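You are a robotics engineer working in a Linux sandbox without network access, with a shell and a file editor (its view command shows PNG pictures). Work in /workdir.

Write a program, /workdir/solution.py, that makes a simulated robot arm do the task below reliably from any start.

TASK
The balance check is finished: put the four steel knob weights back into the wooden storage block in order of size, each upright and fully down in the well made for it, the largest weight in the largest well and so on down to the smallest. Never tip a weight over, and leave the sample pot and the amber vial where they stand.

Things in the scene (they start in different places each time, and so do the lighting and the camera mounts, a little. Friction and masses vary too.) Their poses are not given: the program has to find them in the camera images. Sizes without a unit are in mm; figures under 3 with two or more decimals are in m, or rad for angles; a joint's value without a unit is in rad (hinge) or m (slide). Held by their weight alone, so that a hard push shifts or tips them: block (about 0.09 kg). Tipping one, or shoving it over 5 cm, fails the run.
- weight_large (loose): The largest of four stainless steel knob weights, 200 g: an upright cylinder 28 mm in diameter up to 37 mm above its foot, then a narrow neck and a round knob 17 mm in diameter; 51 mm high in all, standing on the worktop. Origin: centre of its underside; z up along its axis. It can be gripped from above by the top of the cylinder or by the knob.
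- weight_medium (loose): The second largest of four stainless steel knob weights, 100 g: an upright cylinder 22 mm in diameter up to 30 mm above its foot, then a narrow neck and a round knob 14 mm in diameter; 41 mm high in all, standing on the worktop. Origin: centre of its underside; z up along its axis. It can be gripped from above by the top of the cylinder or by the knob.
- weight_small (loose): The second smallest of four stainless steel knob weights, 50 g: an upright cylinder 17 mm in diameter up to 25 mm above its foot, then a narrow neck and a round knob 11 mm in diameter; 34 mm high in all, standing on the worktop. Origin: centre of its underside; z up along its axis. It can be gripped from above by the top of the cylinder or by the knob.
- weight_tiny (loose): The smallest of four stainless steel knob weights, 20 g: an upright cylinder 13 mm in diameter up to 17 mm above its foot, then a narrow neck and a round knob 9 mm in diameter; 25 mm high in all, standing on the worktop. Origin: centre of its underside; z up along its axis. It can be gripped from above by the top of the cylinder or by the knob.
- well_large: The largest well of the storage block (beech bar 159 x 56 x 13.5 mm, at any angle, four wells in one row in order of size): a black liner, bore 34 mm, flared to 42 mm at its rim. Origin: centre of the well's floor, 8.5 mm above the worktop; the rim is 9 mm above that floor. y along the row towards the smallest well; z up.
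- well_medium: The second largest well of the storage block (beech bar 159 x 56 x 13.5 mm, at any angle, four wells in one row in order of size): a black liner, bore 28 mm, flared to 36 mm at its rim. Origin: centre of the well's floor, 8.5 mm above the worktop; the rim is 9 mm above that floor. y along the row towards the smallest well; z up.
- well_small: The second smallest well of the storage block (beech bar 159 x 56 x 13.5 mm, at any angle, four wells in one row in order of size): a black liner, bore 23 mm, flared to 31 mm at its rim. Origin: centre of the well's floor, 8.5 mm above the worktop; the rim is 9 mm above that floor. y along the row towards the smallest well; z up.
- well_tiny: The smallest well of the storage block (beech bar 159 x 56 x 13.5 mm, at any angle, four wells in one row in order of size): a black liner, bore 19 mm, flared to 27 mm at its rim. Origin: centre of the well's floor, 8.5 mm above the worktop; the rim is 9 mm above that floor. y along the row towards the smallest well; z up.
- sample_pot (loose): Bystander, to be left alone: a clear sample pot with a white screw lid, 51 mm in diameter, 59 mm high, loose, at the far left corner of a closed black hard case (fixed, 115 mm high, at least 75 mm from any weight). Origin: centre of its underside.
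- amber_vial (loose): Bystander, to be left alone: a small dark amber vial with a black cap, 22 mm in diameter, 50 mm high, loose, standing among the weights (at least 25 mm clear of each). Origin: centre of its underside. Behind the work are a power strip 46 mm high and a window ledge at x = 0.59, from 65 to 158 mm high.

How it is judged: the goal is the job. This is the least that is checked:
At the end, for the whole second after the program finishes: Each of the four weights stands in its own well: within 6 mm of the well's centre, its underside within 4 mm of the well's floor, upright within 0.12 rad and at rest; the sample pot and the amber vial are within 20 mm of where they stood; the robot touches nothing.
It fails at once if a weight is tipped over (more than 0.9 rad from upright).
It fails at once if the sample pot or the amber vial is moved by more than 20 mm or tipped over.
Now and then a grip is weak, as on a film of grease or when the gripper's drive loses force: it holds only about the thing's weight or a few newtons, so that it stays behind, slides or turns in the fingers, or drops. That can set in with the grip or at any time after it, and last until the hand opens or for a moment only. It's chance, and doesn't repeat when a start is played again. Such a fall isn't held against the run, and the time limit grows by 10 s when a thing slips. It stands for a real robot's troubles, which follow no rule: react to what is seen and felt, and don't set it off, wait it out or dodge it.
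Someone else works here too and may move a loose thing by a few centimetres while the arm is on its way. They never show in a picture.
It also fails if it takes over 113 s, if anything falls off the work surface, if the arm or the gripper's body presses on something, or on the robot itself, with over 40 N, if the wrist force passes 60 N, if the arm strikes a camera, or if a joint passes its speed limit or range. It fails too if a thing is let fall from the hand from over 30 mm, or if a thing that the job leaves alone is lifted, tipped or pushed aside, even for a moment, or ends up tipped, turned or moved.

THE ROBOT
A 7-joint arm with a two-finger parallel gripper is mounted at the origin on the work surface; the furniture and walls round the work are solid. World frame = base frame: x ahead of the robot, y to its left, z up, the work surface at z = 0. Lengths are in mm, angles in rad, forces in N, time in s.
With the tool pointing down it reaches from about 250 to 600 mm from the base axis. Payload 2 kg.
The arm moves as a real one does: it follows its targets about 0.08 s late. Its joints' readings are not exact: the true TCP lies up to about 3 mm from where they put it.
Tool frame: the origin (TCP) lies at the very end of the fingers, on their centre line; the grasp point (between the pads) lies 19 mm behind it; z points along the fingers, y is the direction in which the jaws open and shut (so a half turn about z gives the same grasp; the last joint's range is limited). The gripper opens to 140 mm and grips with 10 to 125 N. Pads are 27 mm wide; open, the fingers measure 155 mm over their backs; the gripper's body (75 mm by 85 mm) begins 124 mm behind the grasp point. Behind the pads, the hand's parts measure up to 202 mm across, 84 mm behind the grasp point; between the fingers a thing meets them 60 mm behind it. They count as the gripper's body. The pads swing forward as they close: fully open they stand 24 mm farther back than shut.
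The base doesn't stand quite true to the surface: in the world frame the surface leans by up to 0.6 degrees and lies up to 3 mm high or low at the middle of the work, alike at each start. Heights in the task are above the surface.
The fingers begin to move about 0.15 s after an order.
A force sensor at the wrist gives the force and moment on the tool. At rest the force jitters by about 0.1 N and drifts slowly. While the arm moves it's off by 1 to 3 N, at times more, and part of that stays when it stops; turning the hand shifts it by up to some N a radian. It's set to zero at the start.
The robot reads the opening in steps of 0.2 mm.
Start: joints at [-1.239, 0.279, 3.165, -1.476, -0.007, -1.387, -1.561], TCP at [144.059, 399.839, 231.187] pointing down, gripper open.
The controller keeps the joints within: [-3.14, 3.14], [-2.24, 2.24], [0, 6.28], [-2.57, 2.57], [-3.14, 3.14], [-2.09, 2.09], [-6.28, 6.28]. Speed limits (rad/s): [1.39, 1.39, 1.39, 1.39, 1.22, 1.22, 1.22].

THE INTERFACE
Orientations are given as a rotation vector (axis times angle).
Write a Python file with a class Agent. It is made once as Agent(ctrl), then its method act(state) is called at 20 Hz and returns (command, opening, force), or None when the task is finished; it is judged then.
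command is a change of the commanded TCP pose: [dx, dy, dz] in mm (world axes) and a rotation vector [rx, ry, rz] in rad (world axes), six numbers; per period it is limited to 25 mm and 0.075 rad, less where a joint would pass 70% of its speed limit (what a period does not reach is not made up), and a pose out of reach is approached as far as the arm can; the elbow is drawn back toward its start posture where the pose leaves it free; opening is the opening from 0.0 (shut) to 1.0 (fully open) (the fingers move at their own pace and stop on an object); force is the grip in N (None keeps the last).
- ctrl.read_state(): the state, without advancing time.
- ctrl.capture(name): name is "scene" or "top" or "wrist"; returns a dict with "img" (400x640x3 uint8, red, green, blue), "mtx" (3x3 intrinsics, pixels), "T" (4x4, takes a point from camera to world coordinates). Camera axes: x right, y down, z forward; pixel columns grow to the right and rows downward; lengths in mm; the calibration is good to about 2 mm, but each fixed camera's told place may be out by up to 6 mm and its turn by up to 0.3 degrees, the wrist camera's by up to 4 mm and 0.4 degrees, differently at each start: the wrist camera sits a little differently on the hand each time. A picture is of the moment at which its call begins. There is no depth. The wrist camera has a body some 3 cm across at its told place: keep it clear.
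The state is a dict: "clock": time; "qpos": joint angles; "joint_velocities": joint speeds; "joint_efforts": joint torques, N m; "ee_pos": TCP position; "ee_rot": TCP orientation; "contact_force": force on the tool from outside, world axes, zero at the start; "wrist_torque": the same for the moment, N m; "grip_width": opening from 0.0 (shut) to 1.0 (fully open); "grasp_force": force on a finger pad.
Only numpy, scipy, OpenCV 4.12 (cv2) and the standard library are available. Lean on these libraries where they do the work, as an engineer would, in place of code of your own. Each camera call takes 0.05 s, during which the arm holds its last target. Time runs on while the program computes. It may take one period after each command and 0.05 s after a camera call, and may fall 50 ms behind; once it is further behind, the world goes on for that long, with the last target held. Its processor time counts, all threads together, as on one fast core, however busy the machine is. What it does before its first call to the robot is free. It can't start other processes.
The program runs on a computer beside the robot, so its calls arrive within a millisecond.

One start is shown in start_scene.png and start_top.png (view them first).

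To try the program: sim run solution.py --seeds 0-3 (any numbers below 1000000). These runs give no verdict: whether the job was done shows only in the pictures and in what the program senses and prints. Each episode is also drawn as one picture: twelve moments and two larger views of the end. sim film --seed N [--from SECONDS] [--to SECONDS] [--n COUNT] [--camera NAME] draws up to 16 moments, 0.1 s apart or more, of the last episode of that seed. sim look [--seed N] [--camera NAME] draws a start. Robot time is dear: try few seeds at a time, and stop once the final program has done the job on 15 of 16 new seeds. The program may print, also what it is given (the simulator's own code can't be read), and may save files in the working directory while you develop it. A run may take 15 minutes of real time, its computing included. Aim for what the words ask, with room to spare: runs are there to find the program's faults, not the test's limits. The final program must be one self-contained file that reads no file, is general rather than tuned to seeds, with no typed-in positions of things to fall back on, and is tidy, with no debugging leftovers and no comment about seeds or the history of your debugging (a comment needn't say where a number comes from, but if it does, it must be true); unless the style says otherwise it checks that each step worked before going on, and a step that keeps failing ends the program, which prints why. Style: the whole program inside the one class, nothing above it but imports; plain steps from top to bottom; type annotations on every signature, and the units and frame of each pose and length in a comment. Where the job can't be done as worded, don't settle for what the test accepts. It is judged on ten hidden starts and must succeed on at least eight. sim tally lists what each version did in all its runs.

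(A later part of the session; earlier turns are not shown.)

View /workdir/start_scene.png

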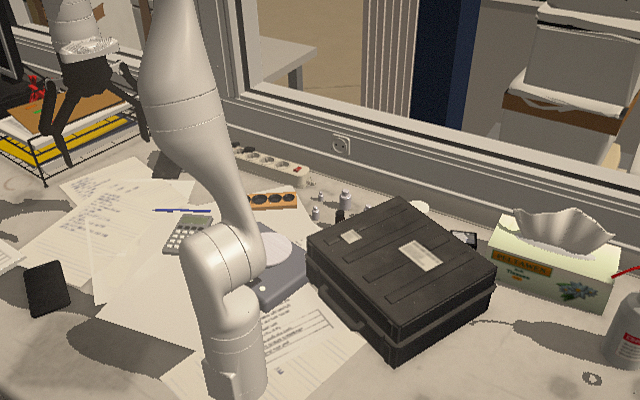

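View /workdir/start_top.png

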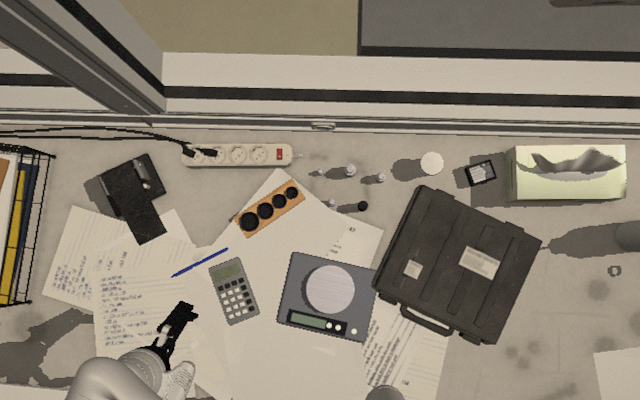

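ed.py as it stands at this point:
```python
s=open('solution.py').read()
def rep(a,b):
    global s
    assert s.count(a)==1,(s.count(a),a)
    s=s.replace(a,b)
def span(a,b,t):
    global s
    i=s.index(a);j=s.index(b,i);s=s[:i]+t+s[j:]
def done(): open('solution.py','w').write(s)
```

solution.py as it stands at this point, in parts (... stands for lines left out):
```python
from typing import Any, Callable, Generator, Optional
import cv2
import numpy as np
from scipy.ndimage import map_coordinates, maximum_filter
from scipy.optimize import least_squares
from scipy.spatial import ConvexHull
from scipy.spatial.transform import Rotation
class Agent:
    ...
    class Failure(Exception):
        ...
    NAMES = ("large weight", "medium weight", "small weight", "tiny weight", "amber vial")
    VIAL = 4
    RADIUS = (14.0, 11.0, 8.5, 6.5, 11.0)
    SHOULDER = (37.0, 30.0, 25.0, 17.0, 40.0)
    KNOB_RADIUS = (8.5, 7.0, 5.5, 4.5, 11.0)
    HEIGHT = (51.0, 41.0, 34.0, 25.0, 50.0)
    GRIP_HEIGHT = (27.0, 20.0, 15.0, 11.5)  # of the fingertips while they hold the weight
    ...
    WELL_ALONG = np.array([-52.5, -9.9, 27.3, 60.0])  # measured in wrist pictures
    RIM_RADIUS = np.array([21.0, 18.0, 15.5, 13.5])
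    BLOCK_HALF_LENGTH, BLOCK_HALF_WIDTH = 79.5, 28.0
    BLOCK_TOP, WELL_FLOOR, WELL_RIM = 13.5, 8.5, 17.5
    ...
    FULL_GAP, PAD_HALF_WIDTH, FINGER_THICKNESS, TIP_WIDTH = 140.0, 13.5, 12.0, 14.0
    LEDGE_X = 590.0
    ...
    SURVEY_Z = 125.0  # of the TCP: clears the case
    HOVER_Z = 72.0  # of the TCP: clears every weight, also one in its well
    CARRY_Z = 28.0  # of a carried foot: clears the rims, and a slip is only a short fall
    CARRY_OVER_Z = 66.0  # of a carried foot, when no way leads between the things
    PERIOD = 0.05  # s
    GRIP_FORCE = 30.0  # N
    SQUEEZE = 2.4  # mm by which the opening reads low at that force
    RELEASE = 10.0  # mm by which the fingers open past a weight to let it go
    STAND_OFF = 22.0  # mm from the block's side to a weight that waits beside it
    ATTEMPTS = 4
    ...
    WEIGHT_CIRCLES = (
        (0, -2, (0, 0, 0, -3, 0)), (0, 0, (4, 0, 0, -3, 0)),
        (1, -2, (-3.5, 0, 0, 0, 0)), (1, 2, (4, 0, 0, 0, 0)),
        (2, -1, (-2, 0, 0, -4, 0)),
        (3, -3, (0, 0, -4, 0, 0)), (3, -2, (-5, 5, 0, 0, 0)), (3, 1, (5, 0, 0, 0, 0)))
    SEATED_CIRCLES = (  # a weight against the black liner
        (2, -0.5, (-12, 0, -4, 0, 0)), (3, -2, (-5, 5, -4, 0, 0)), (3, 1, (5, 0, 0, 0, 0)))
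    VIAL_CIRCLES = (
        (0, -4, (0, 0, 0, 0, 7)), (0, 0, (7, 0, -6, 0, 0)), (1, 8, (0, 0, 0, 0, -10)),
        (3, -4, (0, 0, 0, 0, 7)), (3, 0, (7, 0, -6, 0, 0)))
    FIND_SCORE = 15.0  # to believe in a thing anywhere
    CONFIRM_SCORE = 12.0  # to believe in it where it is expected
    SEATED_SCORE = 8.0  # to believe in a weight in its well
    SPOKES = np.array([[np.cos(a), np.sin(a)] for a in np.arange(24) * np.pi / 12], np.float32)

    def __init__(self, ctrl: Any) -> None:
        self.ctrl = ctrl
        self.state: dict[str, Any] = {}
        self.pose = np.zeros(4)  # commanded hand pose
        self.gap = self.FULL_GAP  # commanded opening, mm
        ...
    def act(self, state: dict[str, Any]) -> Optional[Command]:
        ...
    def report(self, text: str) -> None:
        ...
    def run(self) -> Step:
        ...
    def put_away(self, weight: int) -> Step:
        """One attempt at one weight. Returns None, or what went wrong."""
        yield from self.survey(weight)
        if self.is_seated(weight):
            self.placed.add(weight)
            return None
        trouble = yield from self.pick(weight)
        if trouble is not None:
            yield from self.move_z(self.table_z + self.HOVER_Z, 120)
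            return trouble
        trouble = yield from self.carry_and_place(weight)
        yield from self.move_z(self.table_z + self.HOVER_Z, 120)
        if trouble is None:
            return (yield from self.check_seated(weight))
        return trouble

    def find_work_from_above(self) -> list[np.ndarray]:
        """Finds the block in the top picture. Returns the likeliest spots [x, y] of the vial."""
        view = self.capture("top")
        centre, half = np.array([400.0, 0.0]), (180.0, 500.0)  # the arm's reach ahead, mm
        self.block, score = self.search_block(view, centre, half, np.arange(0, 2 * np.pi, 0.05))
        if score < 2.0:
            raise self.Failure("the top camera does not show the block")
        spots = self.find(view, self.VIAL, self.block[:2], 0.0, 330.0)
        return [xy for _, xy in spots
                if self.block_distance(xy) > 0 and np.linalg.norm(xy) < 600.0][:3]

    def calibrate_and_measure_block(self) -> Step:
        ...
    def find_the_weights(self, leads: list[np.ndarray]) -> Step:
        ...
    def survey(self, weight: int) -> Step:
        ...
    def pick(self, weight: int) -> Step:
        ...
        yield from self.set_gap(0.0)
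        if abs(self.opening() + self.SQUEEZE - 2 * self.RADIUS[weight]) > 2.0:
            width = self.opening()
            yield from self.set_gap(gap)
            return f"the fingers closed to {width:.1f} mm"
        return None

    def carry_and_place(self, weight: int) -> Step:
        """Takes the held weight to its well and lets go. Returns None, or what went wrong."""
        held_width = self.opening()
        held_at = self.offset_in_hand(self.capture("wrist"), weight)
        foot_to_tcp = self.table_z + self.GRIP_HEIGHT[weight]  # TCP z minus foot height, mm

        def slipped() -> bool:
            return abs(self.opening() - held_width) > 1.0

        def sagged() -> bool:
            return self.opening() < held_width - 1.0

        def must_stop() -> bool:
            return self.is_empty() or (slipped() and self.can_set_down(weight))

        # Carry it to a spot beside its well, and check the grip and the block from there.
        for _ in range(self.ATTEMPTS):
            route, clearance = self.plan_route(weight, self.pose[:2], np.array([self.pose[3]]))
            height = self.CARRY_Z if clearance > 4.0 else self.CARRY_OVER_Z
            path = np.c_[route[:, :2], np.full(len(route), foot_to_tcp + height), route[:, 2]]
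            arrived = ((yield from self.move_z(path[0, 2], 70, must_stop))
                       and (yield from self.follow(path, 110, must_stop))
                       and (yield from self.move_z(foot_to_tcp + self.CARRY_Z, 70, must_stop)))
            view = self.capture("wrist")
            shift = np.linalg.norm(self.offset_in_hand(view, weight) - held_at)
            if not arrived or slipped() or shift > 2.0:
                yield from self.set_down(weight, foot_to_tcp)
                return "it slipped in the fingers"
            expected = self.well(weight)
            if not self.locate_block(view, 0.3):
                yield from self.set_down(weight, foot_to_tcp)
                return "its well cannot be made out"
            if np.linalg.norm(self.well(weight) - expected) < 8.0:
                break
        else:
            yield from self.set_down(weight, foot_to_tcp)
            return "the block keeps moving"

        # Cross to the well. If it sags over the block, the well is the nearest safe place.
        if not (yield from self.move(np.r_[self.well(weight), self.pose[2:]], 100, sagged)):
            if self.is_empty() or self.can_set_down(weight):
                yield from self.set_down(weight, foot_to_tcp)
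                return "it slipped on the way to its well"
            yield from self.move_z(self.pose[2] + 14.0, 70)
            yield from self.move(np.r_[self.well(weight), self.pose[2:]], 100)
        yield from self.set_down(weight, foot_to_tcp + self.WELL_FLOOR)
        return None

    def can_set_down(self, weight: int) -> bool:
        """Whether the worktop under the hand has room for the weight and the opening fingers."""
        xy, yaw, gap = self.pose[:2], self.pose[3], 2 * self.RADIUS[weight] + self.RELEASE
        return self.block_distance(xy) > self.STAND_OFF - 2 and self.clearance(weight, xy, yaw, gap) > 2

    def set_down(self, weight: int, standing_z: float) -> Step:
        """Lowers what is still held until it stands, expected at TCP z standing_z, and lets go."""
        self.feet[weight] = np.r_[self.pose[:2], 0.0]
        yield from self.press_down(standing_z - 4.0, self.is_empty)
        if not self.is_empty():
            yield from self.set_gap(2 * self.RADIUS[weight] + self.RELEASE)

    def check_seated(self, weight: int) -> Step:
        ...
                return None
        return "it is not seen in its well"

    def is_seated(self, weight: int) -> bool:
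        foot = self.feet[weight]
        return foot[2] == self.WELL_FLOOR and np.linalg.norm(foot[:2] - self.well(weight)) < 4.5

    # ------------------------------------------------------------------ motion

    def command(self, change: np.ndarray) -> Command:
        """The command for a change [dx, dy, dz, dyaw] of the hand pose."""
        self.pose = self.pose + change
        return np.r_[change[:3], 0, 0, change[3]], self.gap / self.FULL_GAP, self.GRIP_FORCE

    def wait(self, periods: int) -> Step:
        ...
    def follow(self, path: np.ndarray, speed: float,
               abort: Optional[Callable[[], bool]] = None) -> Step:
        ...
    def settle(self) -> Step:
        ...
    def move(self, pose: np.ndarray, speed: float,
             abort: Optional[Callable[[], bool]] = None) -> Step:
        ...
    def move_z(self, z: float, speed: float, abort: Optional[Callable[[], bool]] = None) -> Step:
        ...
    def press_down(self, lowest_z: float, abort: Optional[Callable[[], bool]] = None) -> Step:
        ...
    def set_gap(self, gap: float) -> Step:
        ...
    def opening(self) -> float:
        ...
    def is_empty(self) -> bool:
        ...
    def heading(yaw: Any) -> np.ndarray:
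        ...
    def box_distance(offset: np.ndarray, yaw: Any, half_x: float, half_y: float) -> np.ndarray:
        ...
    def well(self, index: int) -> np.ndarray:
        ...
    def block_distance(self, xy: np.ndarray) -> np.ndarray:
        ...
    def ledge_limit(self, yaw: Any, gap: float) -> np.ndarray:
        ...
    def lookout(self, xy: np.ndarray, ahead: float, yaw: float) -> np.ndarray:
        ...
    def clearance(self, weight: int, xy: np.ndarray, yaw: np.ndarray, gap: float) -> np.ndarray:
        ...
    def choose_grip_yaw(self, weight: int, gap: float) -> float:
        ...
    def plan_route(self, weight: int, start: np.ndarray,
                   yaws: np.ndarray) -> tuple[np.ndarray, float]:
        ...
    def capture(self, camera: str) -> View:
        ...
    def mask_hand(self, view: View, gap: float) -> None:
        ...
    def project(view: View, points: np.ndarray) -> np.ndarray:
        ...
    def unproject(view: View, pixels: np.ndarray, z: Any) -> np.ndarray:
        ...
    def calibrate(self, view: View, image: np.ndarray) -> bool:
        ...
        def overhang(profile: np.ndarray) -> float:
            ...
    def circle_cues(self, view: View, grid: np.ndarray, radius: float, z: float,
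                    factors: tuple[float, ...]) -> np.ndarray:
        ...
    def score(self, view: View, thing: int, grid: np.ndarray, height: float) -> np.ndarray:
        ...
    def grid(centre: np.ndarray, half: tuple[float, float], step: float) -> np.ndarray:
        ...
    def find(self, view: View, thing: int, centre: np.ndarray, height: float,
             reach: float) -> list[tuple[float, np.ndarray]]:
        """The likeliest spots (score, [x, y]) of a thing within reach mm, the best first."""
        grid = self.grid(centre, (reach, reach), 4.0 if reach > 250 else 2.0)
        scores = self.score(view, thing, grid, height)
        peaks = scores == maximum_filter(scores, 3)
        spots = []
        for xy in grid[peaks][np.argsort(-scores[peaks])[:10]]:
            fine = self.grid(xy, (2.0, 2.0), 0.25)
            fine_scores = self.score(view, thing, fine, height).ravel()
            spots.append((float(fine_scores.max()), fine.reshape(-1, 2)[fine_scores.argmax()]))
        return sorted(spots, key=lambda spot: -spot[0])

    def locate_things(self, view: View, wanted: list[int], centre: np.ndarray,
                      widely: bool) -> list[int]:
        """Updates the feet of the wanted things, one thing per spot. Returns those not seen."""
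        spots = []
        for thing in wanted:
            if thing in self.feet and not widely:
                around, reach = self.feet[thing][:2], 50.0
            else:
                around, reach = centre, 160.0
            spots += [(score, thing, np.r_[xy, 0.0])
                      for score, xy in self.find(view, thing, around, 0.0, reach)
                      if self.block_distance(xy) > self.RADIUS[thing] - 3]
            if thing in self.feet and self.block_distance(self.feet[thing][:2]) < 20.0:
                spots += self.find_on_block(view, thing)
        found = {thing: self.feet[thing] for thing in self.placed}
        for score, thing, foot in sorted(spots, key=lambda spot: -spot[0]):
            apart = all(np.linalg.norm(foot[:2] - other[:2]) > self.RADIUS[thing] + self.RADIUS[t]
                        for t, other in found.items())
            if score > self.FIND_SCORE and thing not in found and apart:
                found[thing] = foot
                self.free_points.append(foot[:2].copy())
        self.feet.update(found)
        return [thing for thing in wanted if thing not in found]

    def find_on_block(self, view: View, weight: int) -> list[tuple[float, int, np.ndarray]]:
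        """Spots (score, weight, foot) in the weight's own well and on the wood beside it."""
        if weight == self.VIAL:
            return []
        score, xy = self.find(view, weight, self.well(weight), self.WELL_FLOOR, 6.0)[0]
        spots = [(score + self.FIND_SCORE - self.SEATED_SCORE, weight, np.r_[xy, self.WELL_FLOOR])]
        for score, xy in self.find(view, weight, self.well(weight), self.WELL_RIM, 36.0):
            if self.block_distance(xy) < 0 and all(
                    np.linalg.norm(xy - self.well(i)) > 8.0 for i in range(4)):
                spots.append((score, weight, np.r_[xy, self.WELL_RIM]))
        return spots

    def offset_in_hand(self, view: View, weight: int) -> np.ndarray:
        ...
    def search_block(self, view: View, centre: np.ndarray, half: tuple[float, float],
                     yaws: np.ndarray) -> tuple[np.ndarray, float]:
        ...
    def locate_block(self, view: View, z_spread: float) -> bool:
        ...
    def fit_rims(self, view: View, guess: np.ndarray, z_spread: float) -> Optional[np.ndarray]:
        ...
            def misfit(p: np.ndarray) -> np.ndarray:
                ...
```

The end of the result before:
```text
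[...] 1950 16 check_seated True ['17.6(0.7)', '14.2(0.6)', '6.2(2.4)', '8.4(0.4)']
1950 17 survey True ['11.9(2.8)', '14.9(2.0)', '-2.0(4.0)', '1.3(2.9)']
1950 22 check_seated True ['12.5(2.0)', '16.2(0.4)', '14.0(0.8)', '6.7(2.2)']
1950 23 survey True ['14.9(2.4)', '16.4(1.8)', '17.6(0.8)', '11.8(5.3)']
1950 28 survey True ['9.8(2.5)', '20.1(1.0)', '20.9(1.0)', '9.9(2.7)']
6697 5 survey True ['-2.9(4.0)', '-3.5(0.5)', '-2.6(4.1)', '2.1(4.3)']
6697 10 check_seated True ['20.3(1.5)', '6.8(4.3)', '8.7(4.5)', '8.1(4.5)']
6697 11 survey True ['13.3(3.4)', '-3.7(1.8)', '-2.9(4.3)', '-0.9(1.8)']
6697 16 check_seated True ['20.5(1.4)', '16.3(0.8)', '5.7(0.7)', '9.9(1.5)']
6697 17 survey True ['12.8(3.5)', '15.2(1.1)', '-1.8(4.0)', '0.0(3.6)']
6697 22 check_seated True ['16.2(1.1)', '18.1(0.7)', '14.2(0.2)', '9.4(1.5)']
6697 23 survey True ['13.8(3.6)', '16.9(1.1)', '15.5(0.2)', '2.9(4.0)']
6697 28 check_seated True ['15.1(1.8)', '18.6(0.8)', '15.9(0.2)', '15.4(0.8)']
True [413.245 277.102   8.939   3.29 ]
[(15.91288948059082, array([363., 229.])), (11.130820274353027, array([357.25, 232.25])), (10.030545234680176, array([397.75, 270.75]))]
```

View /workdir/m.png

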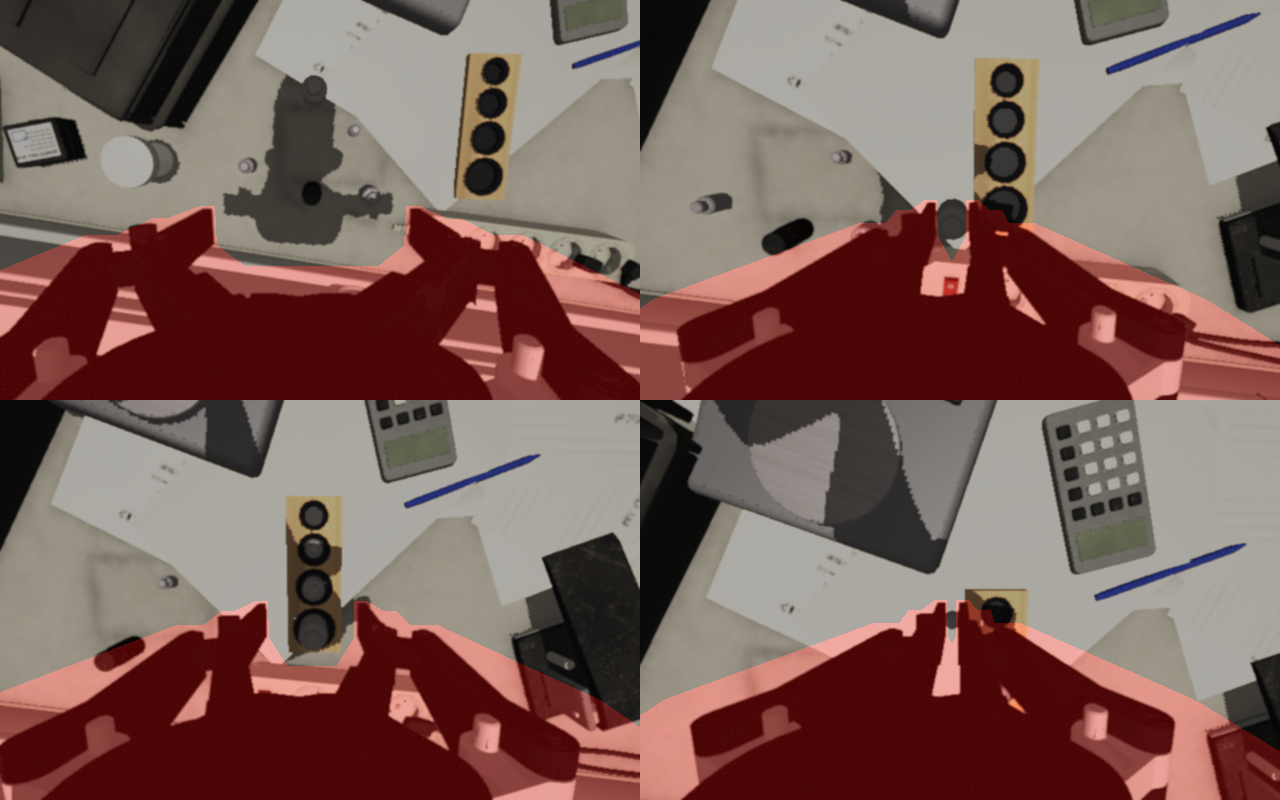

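```bash
cd /workdir; python3 - <<'E'
from ed import *
span("        if self.is_seated(weight):\n            self.placed.add","        trouble = yield from self.pick",'''        if self.feet[weight][2] == self.WELL_FLOOR and (yield from self.check_seated(weight, False)):
            return None
''')
span("        trouble = yield from self.carry_and_place","    def find_work_from_above",'''        trouble = yield from self.carry(weight)
        felt_floor = False
        if trouble is None:
            felt_floor = yield from self.place(weight)
        yield from self.move_z(self.table_z + self.HOVER_Z, 120)
        if self.block_distance(self.pose[:2]) < self.STAND_OFF + 5:
            if (yield from self.check_seated(weight, felt_floor)):
                return None
        return trouble or "it is not seen in its well"

''')
span("    def carry_and_place","    def can_set_down",'''    def carry(self, weight: int) -> Step:
        """Takes the held weight to a spot beside its well, and checks the grip and the block there.

        Returns None, or what went wrong; the weight is then no longer in the hand.
        """
        held_width = self.opening()
        held_at = self.offset_in_hand(self.capture("wrist"), weight)
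        standing_z = self.table_z + self.GRIP_HEIGHT[weight]  # TCP z with the foot on the worktop

        def slipped() -> bool:
            return abs(self.opening() - held_width) > 1.0

        def must_stop() -> bool:
            return self.is_empty() or (slipped() and self.can_set_down(weight))

        trouble = "the block keeps moving"
        for _ in range(self.ATTEMPTS):
            route, clearance = self.plan_route(weight, self.pose[:2], np.array([self.pose[3]]))
            height = self.CARRY_Z if clearance > 4.0 else self.CARRY_OVER_Z
            path = np.c_[route[:, :2], np.full(len(route), standing_z + height), route[:, 2]]
            arrived = ((yield from self.move_z(path[0, 2], 70, must_stop))
                       and (yield from self.follow(path, 110, must_stop))
                       and (yield from self.move_z(standing_z + self.CARRY_Z, 70, must_stop)))
            view = self.capture("wrist")
            shift = np.linalg.norm(self.offset_in_hand(view, weight) - held_at)
            if not arrived or slipped() or shift > 2.0:
                trouble = "it slipped in the fingers"
                break
            expected = self.well(weight)
            if not self.locate_block(view, 0.3):
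                trouble = "its well cannot be made out"
                break
            if np.linalg.norm(self.well(weight) - expected) < 8.0:
                return None
        yield from self.set_down(weight, 0.0)
        return trouble

    def place(self, weight: int) -> Step:
        """Lowers the weight into its well and lets go. True if it was felt to meet the floor."""
        held_width = self.opening()
        over_well = np.r_[self.well(weight), self.pose[2:]]
        if not (yield from self.move(over_well, 100, lambda: self.opening() < held_width - 1.0)):
            # It has slid off the pads. If they caught its knob, it hangs too low for the rim.
            if self.is_empty() or self.can_set_down(weight):
                yield from self.set_down(weight, 0.0)
                return False
            yield from self.move_z(self.pose[2] + 14.0, 70)
            yield from self.move(np.r_[over_well[:2], self.pose[2:]], 100)
        return (yield from self.set_down(weight, self.WELL_FLOOR))

''')
span("    def set_down(","    # ------------------------------------------------------------------ motion",'''    def set_down(self, weight: int, height: float) -> Step:
        """Lowers what is still held onto a surface that many mm above the worktop, and lets go.

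        True if the weight was felt to stand at that height.
        """
        self.feet[weight] = np.r_[self.pose[:2], 0.0]
        standing_z = self.table_z + self.GRIP_HEIGHT[weight] + height
        touched = yield from self.press_down(standing_z - 4.5, self.is_empty)
        if self.is_empty():
            return False
        felt = touched and abs(self.state["ee_pos"][2] - standing_z) < 3.5
        yield from self.set_gap(2 * self.RADIUS[weight] + self.RELEASE)
        return felt

    def check_seated(self, weight: int, felt_floor: bool) -> Step:
        """Measures the block anew and looks whether the weight stands in its well."""
        self.gap = 70.0
        for ahead in (55.0, 25.0):  # mm
            pose = self.lookout(self.well(weight), ahead, self.pose[3])
            yield from self.move(np.r_[pose[:2], self.table_z + self.HOVER_Z + 10, pose[3]], 180)
            view = self.capture("wrist")
            self.locate_block(view, 0.3)
            score, xy = self.find(view, weight, self.well(weight), self.WELL_FLOOR, 2.0)[0]
            if (score > self.CONFIRM_SCORE - (3.0 if felt_floor else 0.0)
                    and np.linalg.norm(xy - self.well(weight)) < 4.0):
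                self.feet[weight] = np.r_[xy, self.WELL_FLOOR]
                self.placed.add(weight)
                return True
        return False

''')
rep("    SEATED_SCORE = 8.0  # to believe in a weight in its well\n","")
rep('''        spots = [(score + self.FIND_SCORE - self.SEATED_SCORE, weight, np.r_[xy, self.WELL_FLOOR])]
''','''        spots = []
        if score > self.CONFIRM_SCORE:  # ranks last, as an empty well can look much the same
            spots.append((self.FIND_SCORE, weight, np.r_[xy, self.WELL_FLOOR]))
''')
rep("if score > self.FIND_SCORE and thing","if score >= self.FIND_SCORE and thing")
done()
E
cat > force.py <<'E'

_B=Agent
class Agent(_B):
    cnt={}
    def offset_in_hand(s,v,w):
        s.cnt[w]=s.cnt.get(w,0)+1
        odd=int(s.D[0]['place'][0]*1000)%2
        return super().offset_in_hand(v,w)+(3 if s.cnt[w]==2 and w in((0,3),(1,2))[odd] else 0)
E
mkdir -p old; mv data/r_* old/; cat solution.py devtail.py force.py > dev.py; sim run dev.py --seeds 5-8; grep -v "block img.*True\|route\|press True" data/r_*.txt | cut -c8-
```

```text
seed 5: ran (36.27 s, 1.52 s of it while the program computed)
  peaks (forces smoothed over 0.04 s; joint_speed as a share of its limit): {'wrist_N': 6.92, 'joint_speed': 0.52}
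  printed:
    key 7036
     25.1 s  large weight: it slipped in the fingers
     34.5 s  giving up: cannot find upright: large weight
seed 6: ran (98.27 s, 1.02 s of it while the program computed)
  peaks (forces smoothed over 0.04 s; joint_speed as a share of its limit): {'wrist_N': 8.33, 'joint_speed': 0.55}
  printed:
    key 4815
     24.9 s  large weight: in its well
     44.8 s  medium weight: it slipped in the fingers
     65.7 s  medium weight: in its well
     86.5 s  small weight: it slipped in the fingers
     96.8 s  giving up: cannot find upright: small weight
seed 7: ran (50.46 s, 1.21 s of it while the program computed)
  peaks (forces smoothed over 0.04 s; joint_speed as a share of its limit): {'wrist_N': 6.66, 'joint_speed': 0.52}
  printed:
    key 1763
     22.2 s  large weight: in its well
     39.9 s  medium weight: it slipped in the fingers
     48.9 s  giving up: cannot find upright: medium weight
seed 8: ran (109.07 s, 0.82 s of it while the program computed)
  peaks (forces smoothed over 0.04 s; joint_speed as a share of its limit): {'wrist_N': 7.41, 'joint_speed': 0.6}; upsets: ['weight_large was moved 16 mm at 4.3 s']
  printed:
    key 5912
     14.5 s  large weight: it slipped in the fingers
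     31.9 s  large weight: in its well
     51.3 s  medium weight: in its well
     62.2 s  small weight: it slipped in the fingers
     79.9 s  small weight: in its well
     98.6 s  tiny weight: it slipped in the fingers
    107.6 s  giving up: cannot find upright: tiny weight
seed 5 drawn, picture: /workdir/pics/film_21_5.png
seed 6 drawn, picture: /workdir/pics/film_21_6.png
seed 7 drawn, picture: /workdir/pics/film_21_7.png
seed 8 drawn, picture: /workdir/pics/film_21_8.png
4 run
1763.txt:   [3.6] cal True [ 2.4 -1.1  0. ]
1763.txt:   [6.4] things img 4 {0: '[506.   96.2   0. ]', 3: '[425.  65.   0.]', 4: '[500.5  25.2   0. ]', 2: '[516.8 163.    0. ]', 1: '[439.2 129.    0. ]'} missing []
1763.txt:   [7.8] things img 5 {0: '[506.2  96.2   0. ]', 3: '[425.2  64.8   0. ]', 4: '[500.8  26.2   0. ]', 2: '[517.  163.2   0. ]', 1: '[439.2 129.5   0. ]'} missing []
1763.txt:   [8.7] find pick 0 img 6 score 18.4 d [-1.  -0.8]
1763.txt:   [9.2] find pick 0 img 7 score 17.8 d [0.  0.2]
1763.txt:   [13.1] find offset_in_hand 0 img 8 score 14.4 d [-0.5  0.2]
1763.txt:   [16.6] find offset_in_hand 0 img 9 score 9.3 d [-1.   0.8]
1763.txt:   [22.2] find check_seated 0 img 10 score 20.8 d [0.  0.5]
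1763.txt:22.2 large weight: in its well
1763.txt:   [24.3] things img 11 {3: '[425.2  65.    0. ]', 4: '[500.2  26.2   0. ]', 2: '[517.  163.5   0. ]', 1: '[439. 129.   0.]'} missing []
1763.txt:   [25.9] find pick 1 img 12 score 16.8 d [-1.   0.5]
1763.txt:   [26.5] find pick 1 img 13 score 18.6 d [-0.2  0. ]
1763.txt:   [30.4] find offset_in_hand 1 img 14 score 13.4 d [-0.2  0.8]
1763.txt:   [34.0] find offset_in_hand 1 img 15 score 11.1 d [-1.   0.5]
1763.txt:   [39.4] find check_seated 1 img 16 score 7.1 d [-2.  -1.5]
1763.txt:   [40.0] find check_seated 1 img 17 score 4.7 d [-1.8  0.2]
1763.txt:39.9 medium weight: it slipped in the fingers
1763.txt:   [41.9] things img 18 {3: '[425.5  65.2   0. ]', 4: '[500.8  27.8   0. ]', 2: '[517.  163.8   0. ]', 1: '[456.2 279.7   0. ]'} missing [1]
1763.txt:   [43.8] things img 19 {3: '[425.5  65.2   0. ]', 4: '[500.8  27.8   0. ]', 2: '[518.5 164.2   0. ]', 1: '[456.2 279.7   0. ]'} missing [1, 3, 4]
1763.txt:   [46.1] things img 20 {3: '[425.5  65.2   0. ]', 4: '[456.7 282.2   0. ]', 2: '[518.5 165.2   0. ]', 1: '[456.2 279.7   0. ]'} missing [1, 3]
1763.txt:   [49.2] things img 21 {3: '[425.5  65.2   0. ]', 4: '[456.7 282.2   0. ]', 2: '[519.  163.7   0. ]', 1: '[456.2 279.7   0. ]'} missing [1, 3, 4]
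1763.txt:48.9 giving up: cannot find upright: medium weight
4815.txt:   [3.8] cal True [ 0.1 -1.2  0. ]
4815.txt:   [6.6] things img 4 {4: '[498.5  20.8   0. ]', 0: '[433.   61.2   0. ]', 2: '[505.8 155.8   0. ]', 1: '[436. 135.   0.]', 3: '[514.   95.2   0. ]'} missing []
4815.txt:   [8.1] things img 5 {4: '[499.   21.8   0. ]', 0: '[433.   61.8   0. ]', 2: '[506. 156.   0.]', 1: '[436.  135.5   0. ]', 3: '[515.   95.2   0. ]'} missing []
4815.txt:   [9.3] find pick 0 img 6 score 22.8 d [-0.5  0. ]
4815.txt:   [9.8] find pick 0 img 7 score 22.0 d [-0.2  0.2]
4815.txt:   [13.7] find offset_in_hand 0 img 8 score 16.3 d [-0.5  0. ]
4815.txt:   [18.9] find offset_in_hand 0 img 9 score 14.6 d [0.2 0.8]
4815.txt:   [25.0] find check_seated 0 img 10 score 23.3 d [-0.8  0.8]
4815.txt:24.9 large weight: in its well
4815.txt:   [28.3] things img 11 {4: '[499.8  20.5   0. ]', 2: '[506.2 156.    0. ]', 1: '[436.2 135.2   0. ]', 3: '[515.2  95.    0. ]'} missing []
4815.txt:   [31.2] find pick 1 img 12 score 23.2 d [0.2 1.5]
4815.txt:   [32.4] find pick 1 img 13 score 22.4 d [0.5 0.5]
4815.txt:   [36.2] find offset_in_hand 1 img 14 score 15.5 d [0. 1.]
4815.txt:   [38.8] find offset_in_hand 1 img 15 score 15.3 d [0.2 1. ]
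4815.txt:   [43.7] find check_seated 1 img 16 score 10.7 d [0.  0.2]
4815.txt:   [44.8] find check_seated 1 img 17 score 6.3 d [-1.2  2.8]
4815.txt:44.8 medium weight: it slipped in the fingers
4815.txt:   [48.3] things img 18 {4: '[499.   21.2   0. ]', 2: '[506.5 156.    0. ]', 1: '[379.4 247.7   0. ]', 3: '[515.5  95.    0. ]'} missing []
4815.txt:   [50.6] find pick 1 img 19 score 17.7 d [-1.2  1.5]
4815.txt:   [51.7] find pick 1 img 20 score 17.1 d [0.  0.5]
4815.txt:   [55.7] find offset_in_hand 1 img 21 score 13.3 d [-0.5  0. ]
4815.txt:   [59.8] find offset_in_hand 1 img 22 score 14.5 d [0.2 1.2]
4815.txt:   [65.8] find check_seated 1 img 23 score 17.9 d [-0.8  0.5]
4815.txt:65.7 medium weight: in its well
4815.txt:   [69.2] things img 24 {4: '[499.2  21.5   0. ]', 2: '[506.5 156.    0. ]', 3: '[515.2  95.2   0. ]'} missing []
4815.txt:   [71.7] find pick 2 img 25 score 25.1 d [0.  1.8]
4815.txt:   [72.9] find pick 2 img 26 score 25.4 d [0.5 0.2]
4815.txt:   [76.4] find offset_in_hand 2 img 27 score 15.3 d [0.2 0.5]
4815.txt:   [80.5] find offset_in_hand 2 img 28 score 13.5 d [0.2 0.8]
4815.txt:   [85.5] find check_seated 2 img 29 score 7.4 d [0.  0.5]
4815.txt:   [86.6] find check_seated 2 img 30 score 5.2 d [-3.  2.]
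4815.txt:86.5 small weight: it slipped in the fingers
4815.txt:   [90.2] things img 31 {4: '[499.5  21.5   0. ]', 2: '[364.2 285.    0. ]', 3: '[515.5  95.    0. ]'} missing [2]
4815.txt:   [92.3] things img 32 {4: '[499.5  21.5   0. ]', 2: '[364.2 285.    0. ]', 3: '[515.5  95.    0. ]'} missing [2, 3, 4]
4815.txt:   [94.0] things img 33 {4: '[499.5  21.5   0. ]', 2: '[364.2 285.    0. ]', 3: '[363.5 282.8   0. ]'} missing [2, 4]
4815.txt:   [96.9] things img 34 {4: '[499.5  21.5   0. ]', 2: '[364.2 285.    0. ]', 3: '[365.5 281.8   0. ]'} missing [2, 4]
4815.txt:96.8 giving up: cannot find upright: small weight
5912.txt:   [3.5] cal True [ 2.2 -1.2  0. ]
5912.txt:   [6.0] things img 4 {2: '[492.2  25.8   0. ]', 1: '[431.5  59.5   0. ]', 0: '[447.8 140.    0. ]', 4: '[504.5  91.2   0. ]', 3: '[508.5 160.2   0. ]'} missing []
5912.txt:   [6.9] things img 5 {2: '[492.2  25.5   0. ]', 1: '[431.5  59.2   0. ]', 0: '[448.  139.5   0. ]', 4: '[504.5  92.    0. ]', 3: '[508.8 161.2   0. ]'} missing []
5912.txt:   [8.1] find pick 0 img 6 score 19.7 d [-1.  0.]
5912.txt:   [8.6] find pick 0 img 7 score 18.7 d [-0.2  0. ]
5912.txt:   [12.5] find offset_in_hand 0 img 8 score 16.6 d [0.  0.5]
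5912.txt:   [12.8] find offset_in_hand 0 img 9 score 16.9 d [0.  0.2]
5912.txt:   [13.3] press False z 25.4 lowest 25.1 [-0.   0.8  0.8] w 27.0 gf 10.8
5912.txt:14.5 large weight: it slipped in the fingers
5912.txt:   [15.9] things img 10 {2: '[492.2  25.5   0. ]', 1: '[431.8  59.2   0. ]', 0: '[448. 140.   0.]', 4: '[504.5  92.    0. ]', 3: '[508.8 161.2   0. ]'} missing []
5912.txt:   [17.0] find pick 0 img 11 score 20.2 d [-1.   0.2]
5912.txt:   [17.5] find pick 0 img 12 score 19.3 d [-0.2 -0.2]
5912.txt:   [21.6] find offset_in_hand 0 img 13 score 16.6 d [-0.2  0.5]
5912.txt:   [25.9] find offset_in_hand 0 img 14 score 15.3 d [-0.5 -0.8]
5912.txt:   [31.9] find check_seated 0 img 15 score 23.0 d [0.2 0.8]
5912.txt:31.9 large weight: in its well
5912.txt:   [34.5] things img 16 {2: '[492.   25.8   0. ]', 1: '[431.5  59.5   0. ]', 4: '[504.8  91.2   0. ]', 3: '[509.2 161.2   0. ]'} missing []
5912.txt:   [36.3] find pick 1 img 17 score 22.6 d [-0.5 -0.5]
5912.txt:   [36.9] find pick 1 img 18 score 22.3 d [ 0.  -0.2]
5912.txt:   [40.6] find offset_in_hand 1 img 19 score 17.5 d [-0.2  0.5]
5912.txt:   [45.2] find offset_in_hand 1 img 20 score 17.6 d [-0.5 -0.5]
5912.txt:   [51.3] find check_seated 1 img 21 score 18.2 d [1. 1.]
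5912.txt:51.3 medium weight: in its well
5912.txt:   [53.7] things img 22 {2: '[492.   25.8   0. ]', 4: '[504.5  92.    0. ]', 3: '[509.2 161.5   0. ]'} missing []
5912.txt:   [55.4] find pick 2 img 23 score 25.2 d [0.2 0. ]
5912.txt:   [56.5] find pick 2 img 24 score 25.4 d [ 0.2 -0.2]
5912.txt:   [60.1] find offset_in_hand 2 img 25 score 16.6 d [-0.2  0.5]
5912.txt:   [60.4] find offset_in_hand 2 img 26 score 19.2 d [0.  0.2]
5912.txt:   [60.9] press False z 15.2 lowest 15.2 [-0.   0.6  0.2] w 16.9 gf 1.7
5912.txt:62.2 small weight: it slipped in the fingers
5912.txt:   [63.6] things img 27 {2: '[492.2  26.    0. ]', 4: '[504.8  91.8   0. ]', 3: '[509.2 161.    0. ]'} missing []
5912.txt:   [64.7] find pick 2 img 28 score 25.5 d [0.2 0. ]
5912.txt:   [65.4] find pick 2 img 29 score 25.0 d [0.  0.2]
5912.txt:   [69.0] find offset_in_hand 2 img 30 score 16.4 d [-0.5  0.5]
5912.txt:   [73.7] find offset_in_hand 2 img 31 score 13.3 d [-0.8 -0.8]
5912.txt:   [79.9] find check_seated 2 img 32 score 16.2 d [0.5 0. ]
5912.txt:79.9 small weight: in its well
5912.txt:   [82.1] things img 33 {4: '[504.8  93.    0. ]', 3: '[509.  161.5   0. ]'} missing []
5912.txt:   [83.6] find pick 3 img 34 score 25.0 d [-0.2  0. ]
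5912.txt:   [84.7] find pick 3 img 35 score 24.6 d [-0.2  0. ]
5912.txt:   [88.2] find offset_in_hand 3 img 36 score 12.9 d [0.  0.8]
5912.txt:   [92.0] find offset_in_hand 3 img 37 score 6.4 d [-0.8  0. ]
5912.txt:   [97.5] find check_seated 3 img 38 score 4.8 d [-2.5  0.8]
5912.txt:   [98.6] find check_seated 3 img 39 score 6.8 d [-3.  2.]
5912.txt:98.6 tiny weight: it slipped in the fingers
5912.txt:   [101.0] things img 40 {4: '[505.5  93.5   0. ]', 3: '[457.8 260.4   0. ]'} missing [3]
5912.txt:   [102.6] things img 41 {4: '[505.5  93.5   0. ]', 3: '[457.8 260.4   0. ]'} missing [3, 4]
5912.txt:   [104.8] things img 42 {4: '[505.5  93.5   0. ]', 3: '[457.8 260.4   0. ]'} missing [3, 4]
5912.txt:   [107.7] things img 43 {4: '[505.5  93.5   0. ]', 3: '[457.8 260.4   0. ]'} missing [3, 4]
5912.txt:107.6 giving up: cannot find upright: tiny weight
7036.txt:   [3.5] cal True [0.1 2.9 0. ]
7036.txt:   [6.0] things img 4 {2: '[510.5 160.    0. ]', 3: '[441.2 135.8   0. ]', 1: '[421.5  59.    0. ]', 0: '[491.5  31.8   0. ]', 4: '[511.8  99.5   0. ]'} missing []
7036.txt:   [6.9] things img 5 {2: '[510.5 159.8   0. ]', 3: '[441.2 135.8   0. ]', 1: '[421.8  59.    0. ]', 0: '[491.5  31.8   0. ]', 4: '[511.8  99.5   0. ]'} missing []
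7036.txt:   [8.7] find pick 0 img 6 score 23.3 d [0.  0.5]
7036.txt:   [9.7] find pick 0 img 7 score 22.9 d [ 0.2 -0.5]
7036.txt:   [13.5] find offset_in_hand 0 img 8 score 18.7 d [0.  0.2]
7036.txt:   [18.9] find offset_in_hand 0 img 9 score 15.0 d [-1.   0.2]
7036.txt:   [24.5] find check_seated 0 img 10 score 11.6 d [-1.8  0.8]
7036.txt:   [25.2] find check_seated 0 img 11 score 10.1 d [-1.2 -4. ]
7036.txt:25.1 large weight: it slipped in the fingers
7036.txt:   [27.5] things img 12 {2: '[510.8 159.8   0. ]', 3: '[441.  135.8   0. ]', 1: '[421.8  59.2   0. ]', 0: '[465.3 248.8   0. ]', 4: '[512.2 100.    0. ]'} missing [0]
7036.txt:   [29.3] things img 13 {2: '[510.3 159.6   0. ]', 3: '[441.3 135.1   0. ]', 1: '[421.8  59.2   0. ]', 0: '[465.3 248.8   0. ]', 4: '[512.8  99.6   0. ]'} missing [0, 1]
7036.txt:   [31.7] things img 14 {2: '[510.6 160.6   0. ]', 3: '[441.3 136.3   0. ]', 1: '[421.8  59.2   0. ]', 0: '[465.3 248.8   0. ]', 4: '[513.8 102.3   0. ]'} missing [0, 1]
7036.txt:   [35.0] things img 15 {2: '[511.1 159.1   0. ]', 3: '[442.1 134.8   0. ]', 1: '[421.8  59.2   0. ]', 0: '[465.3 248.8   0. ]', 4: '[513.8 102.3   0. ]'} missing [0, 1, 4]
7036.txt:34.5 giving up: cannot find upright: large weight
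```

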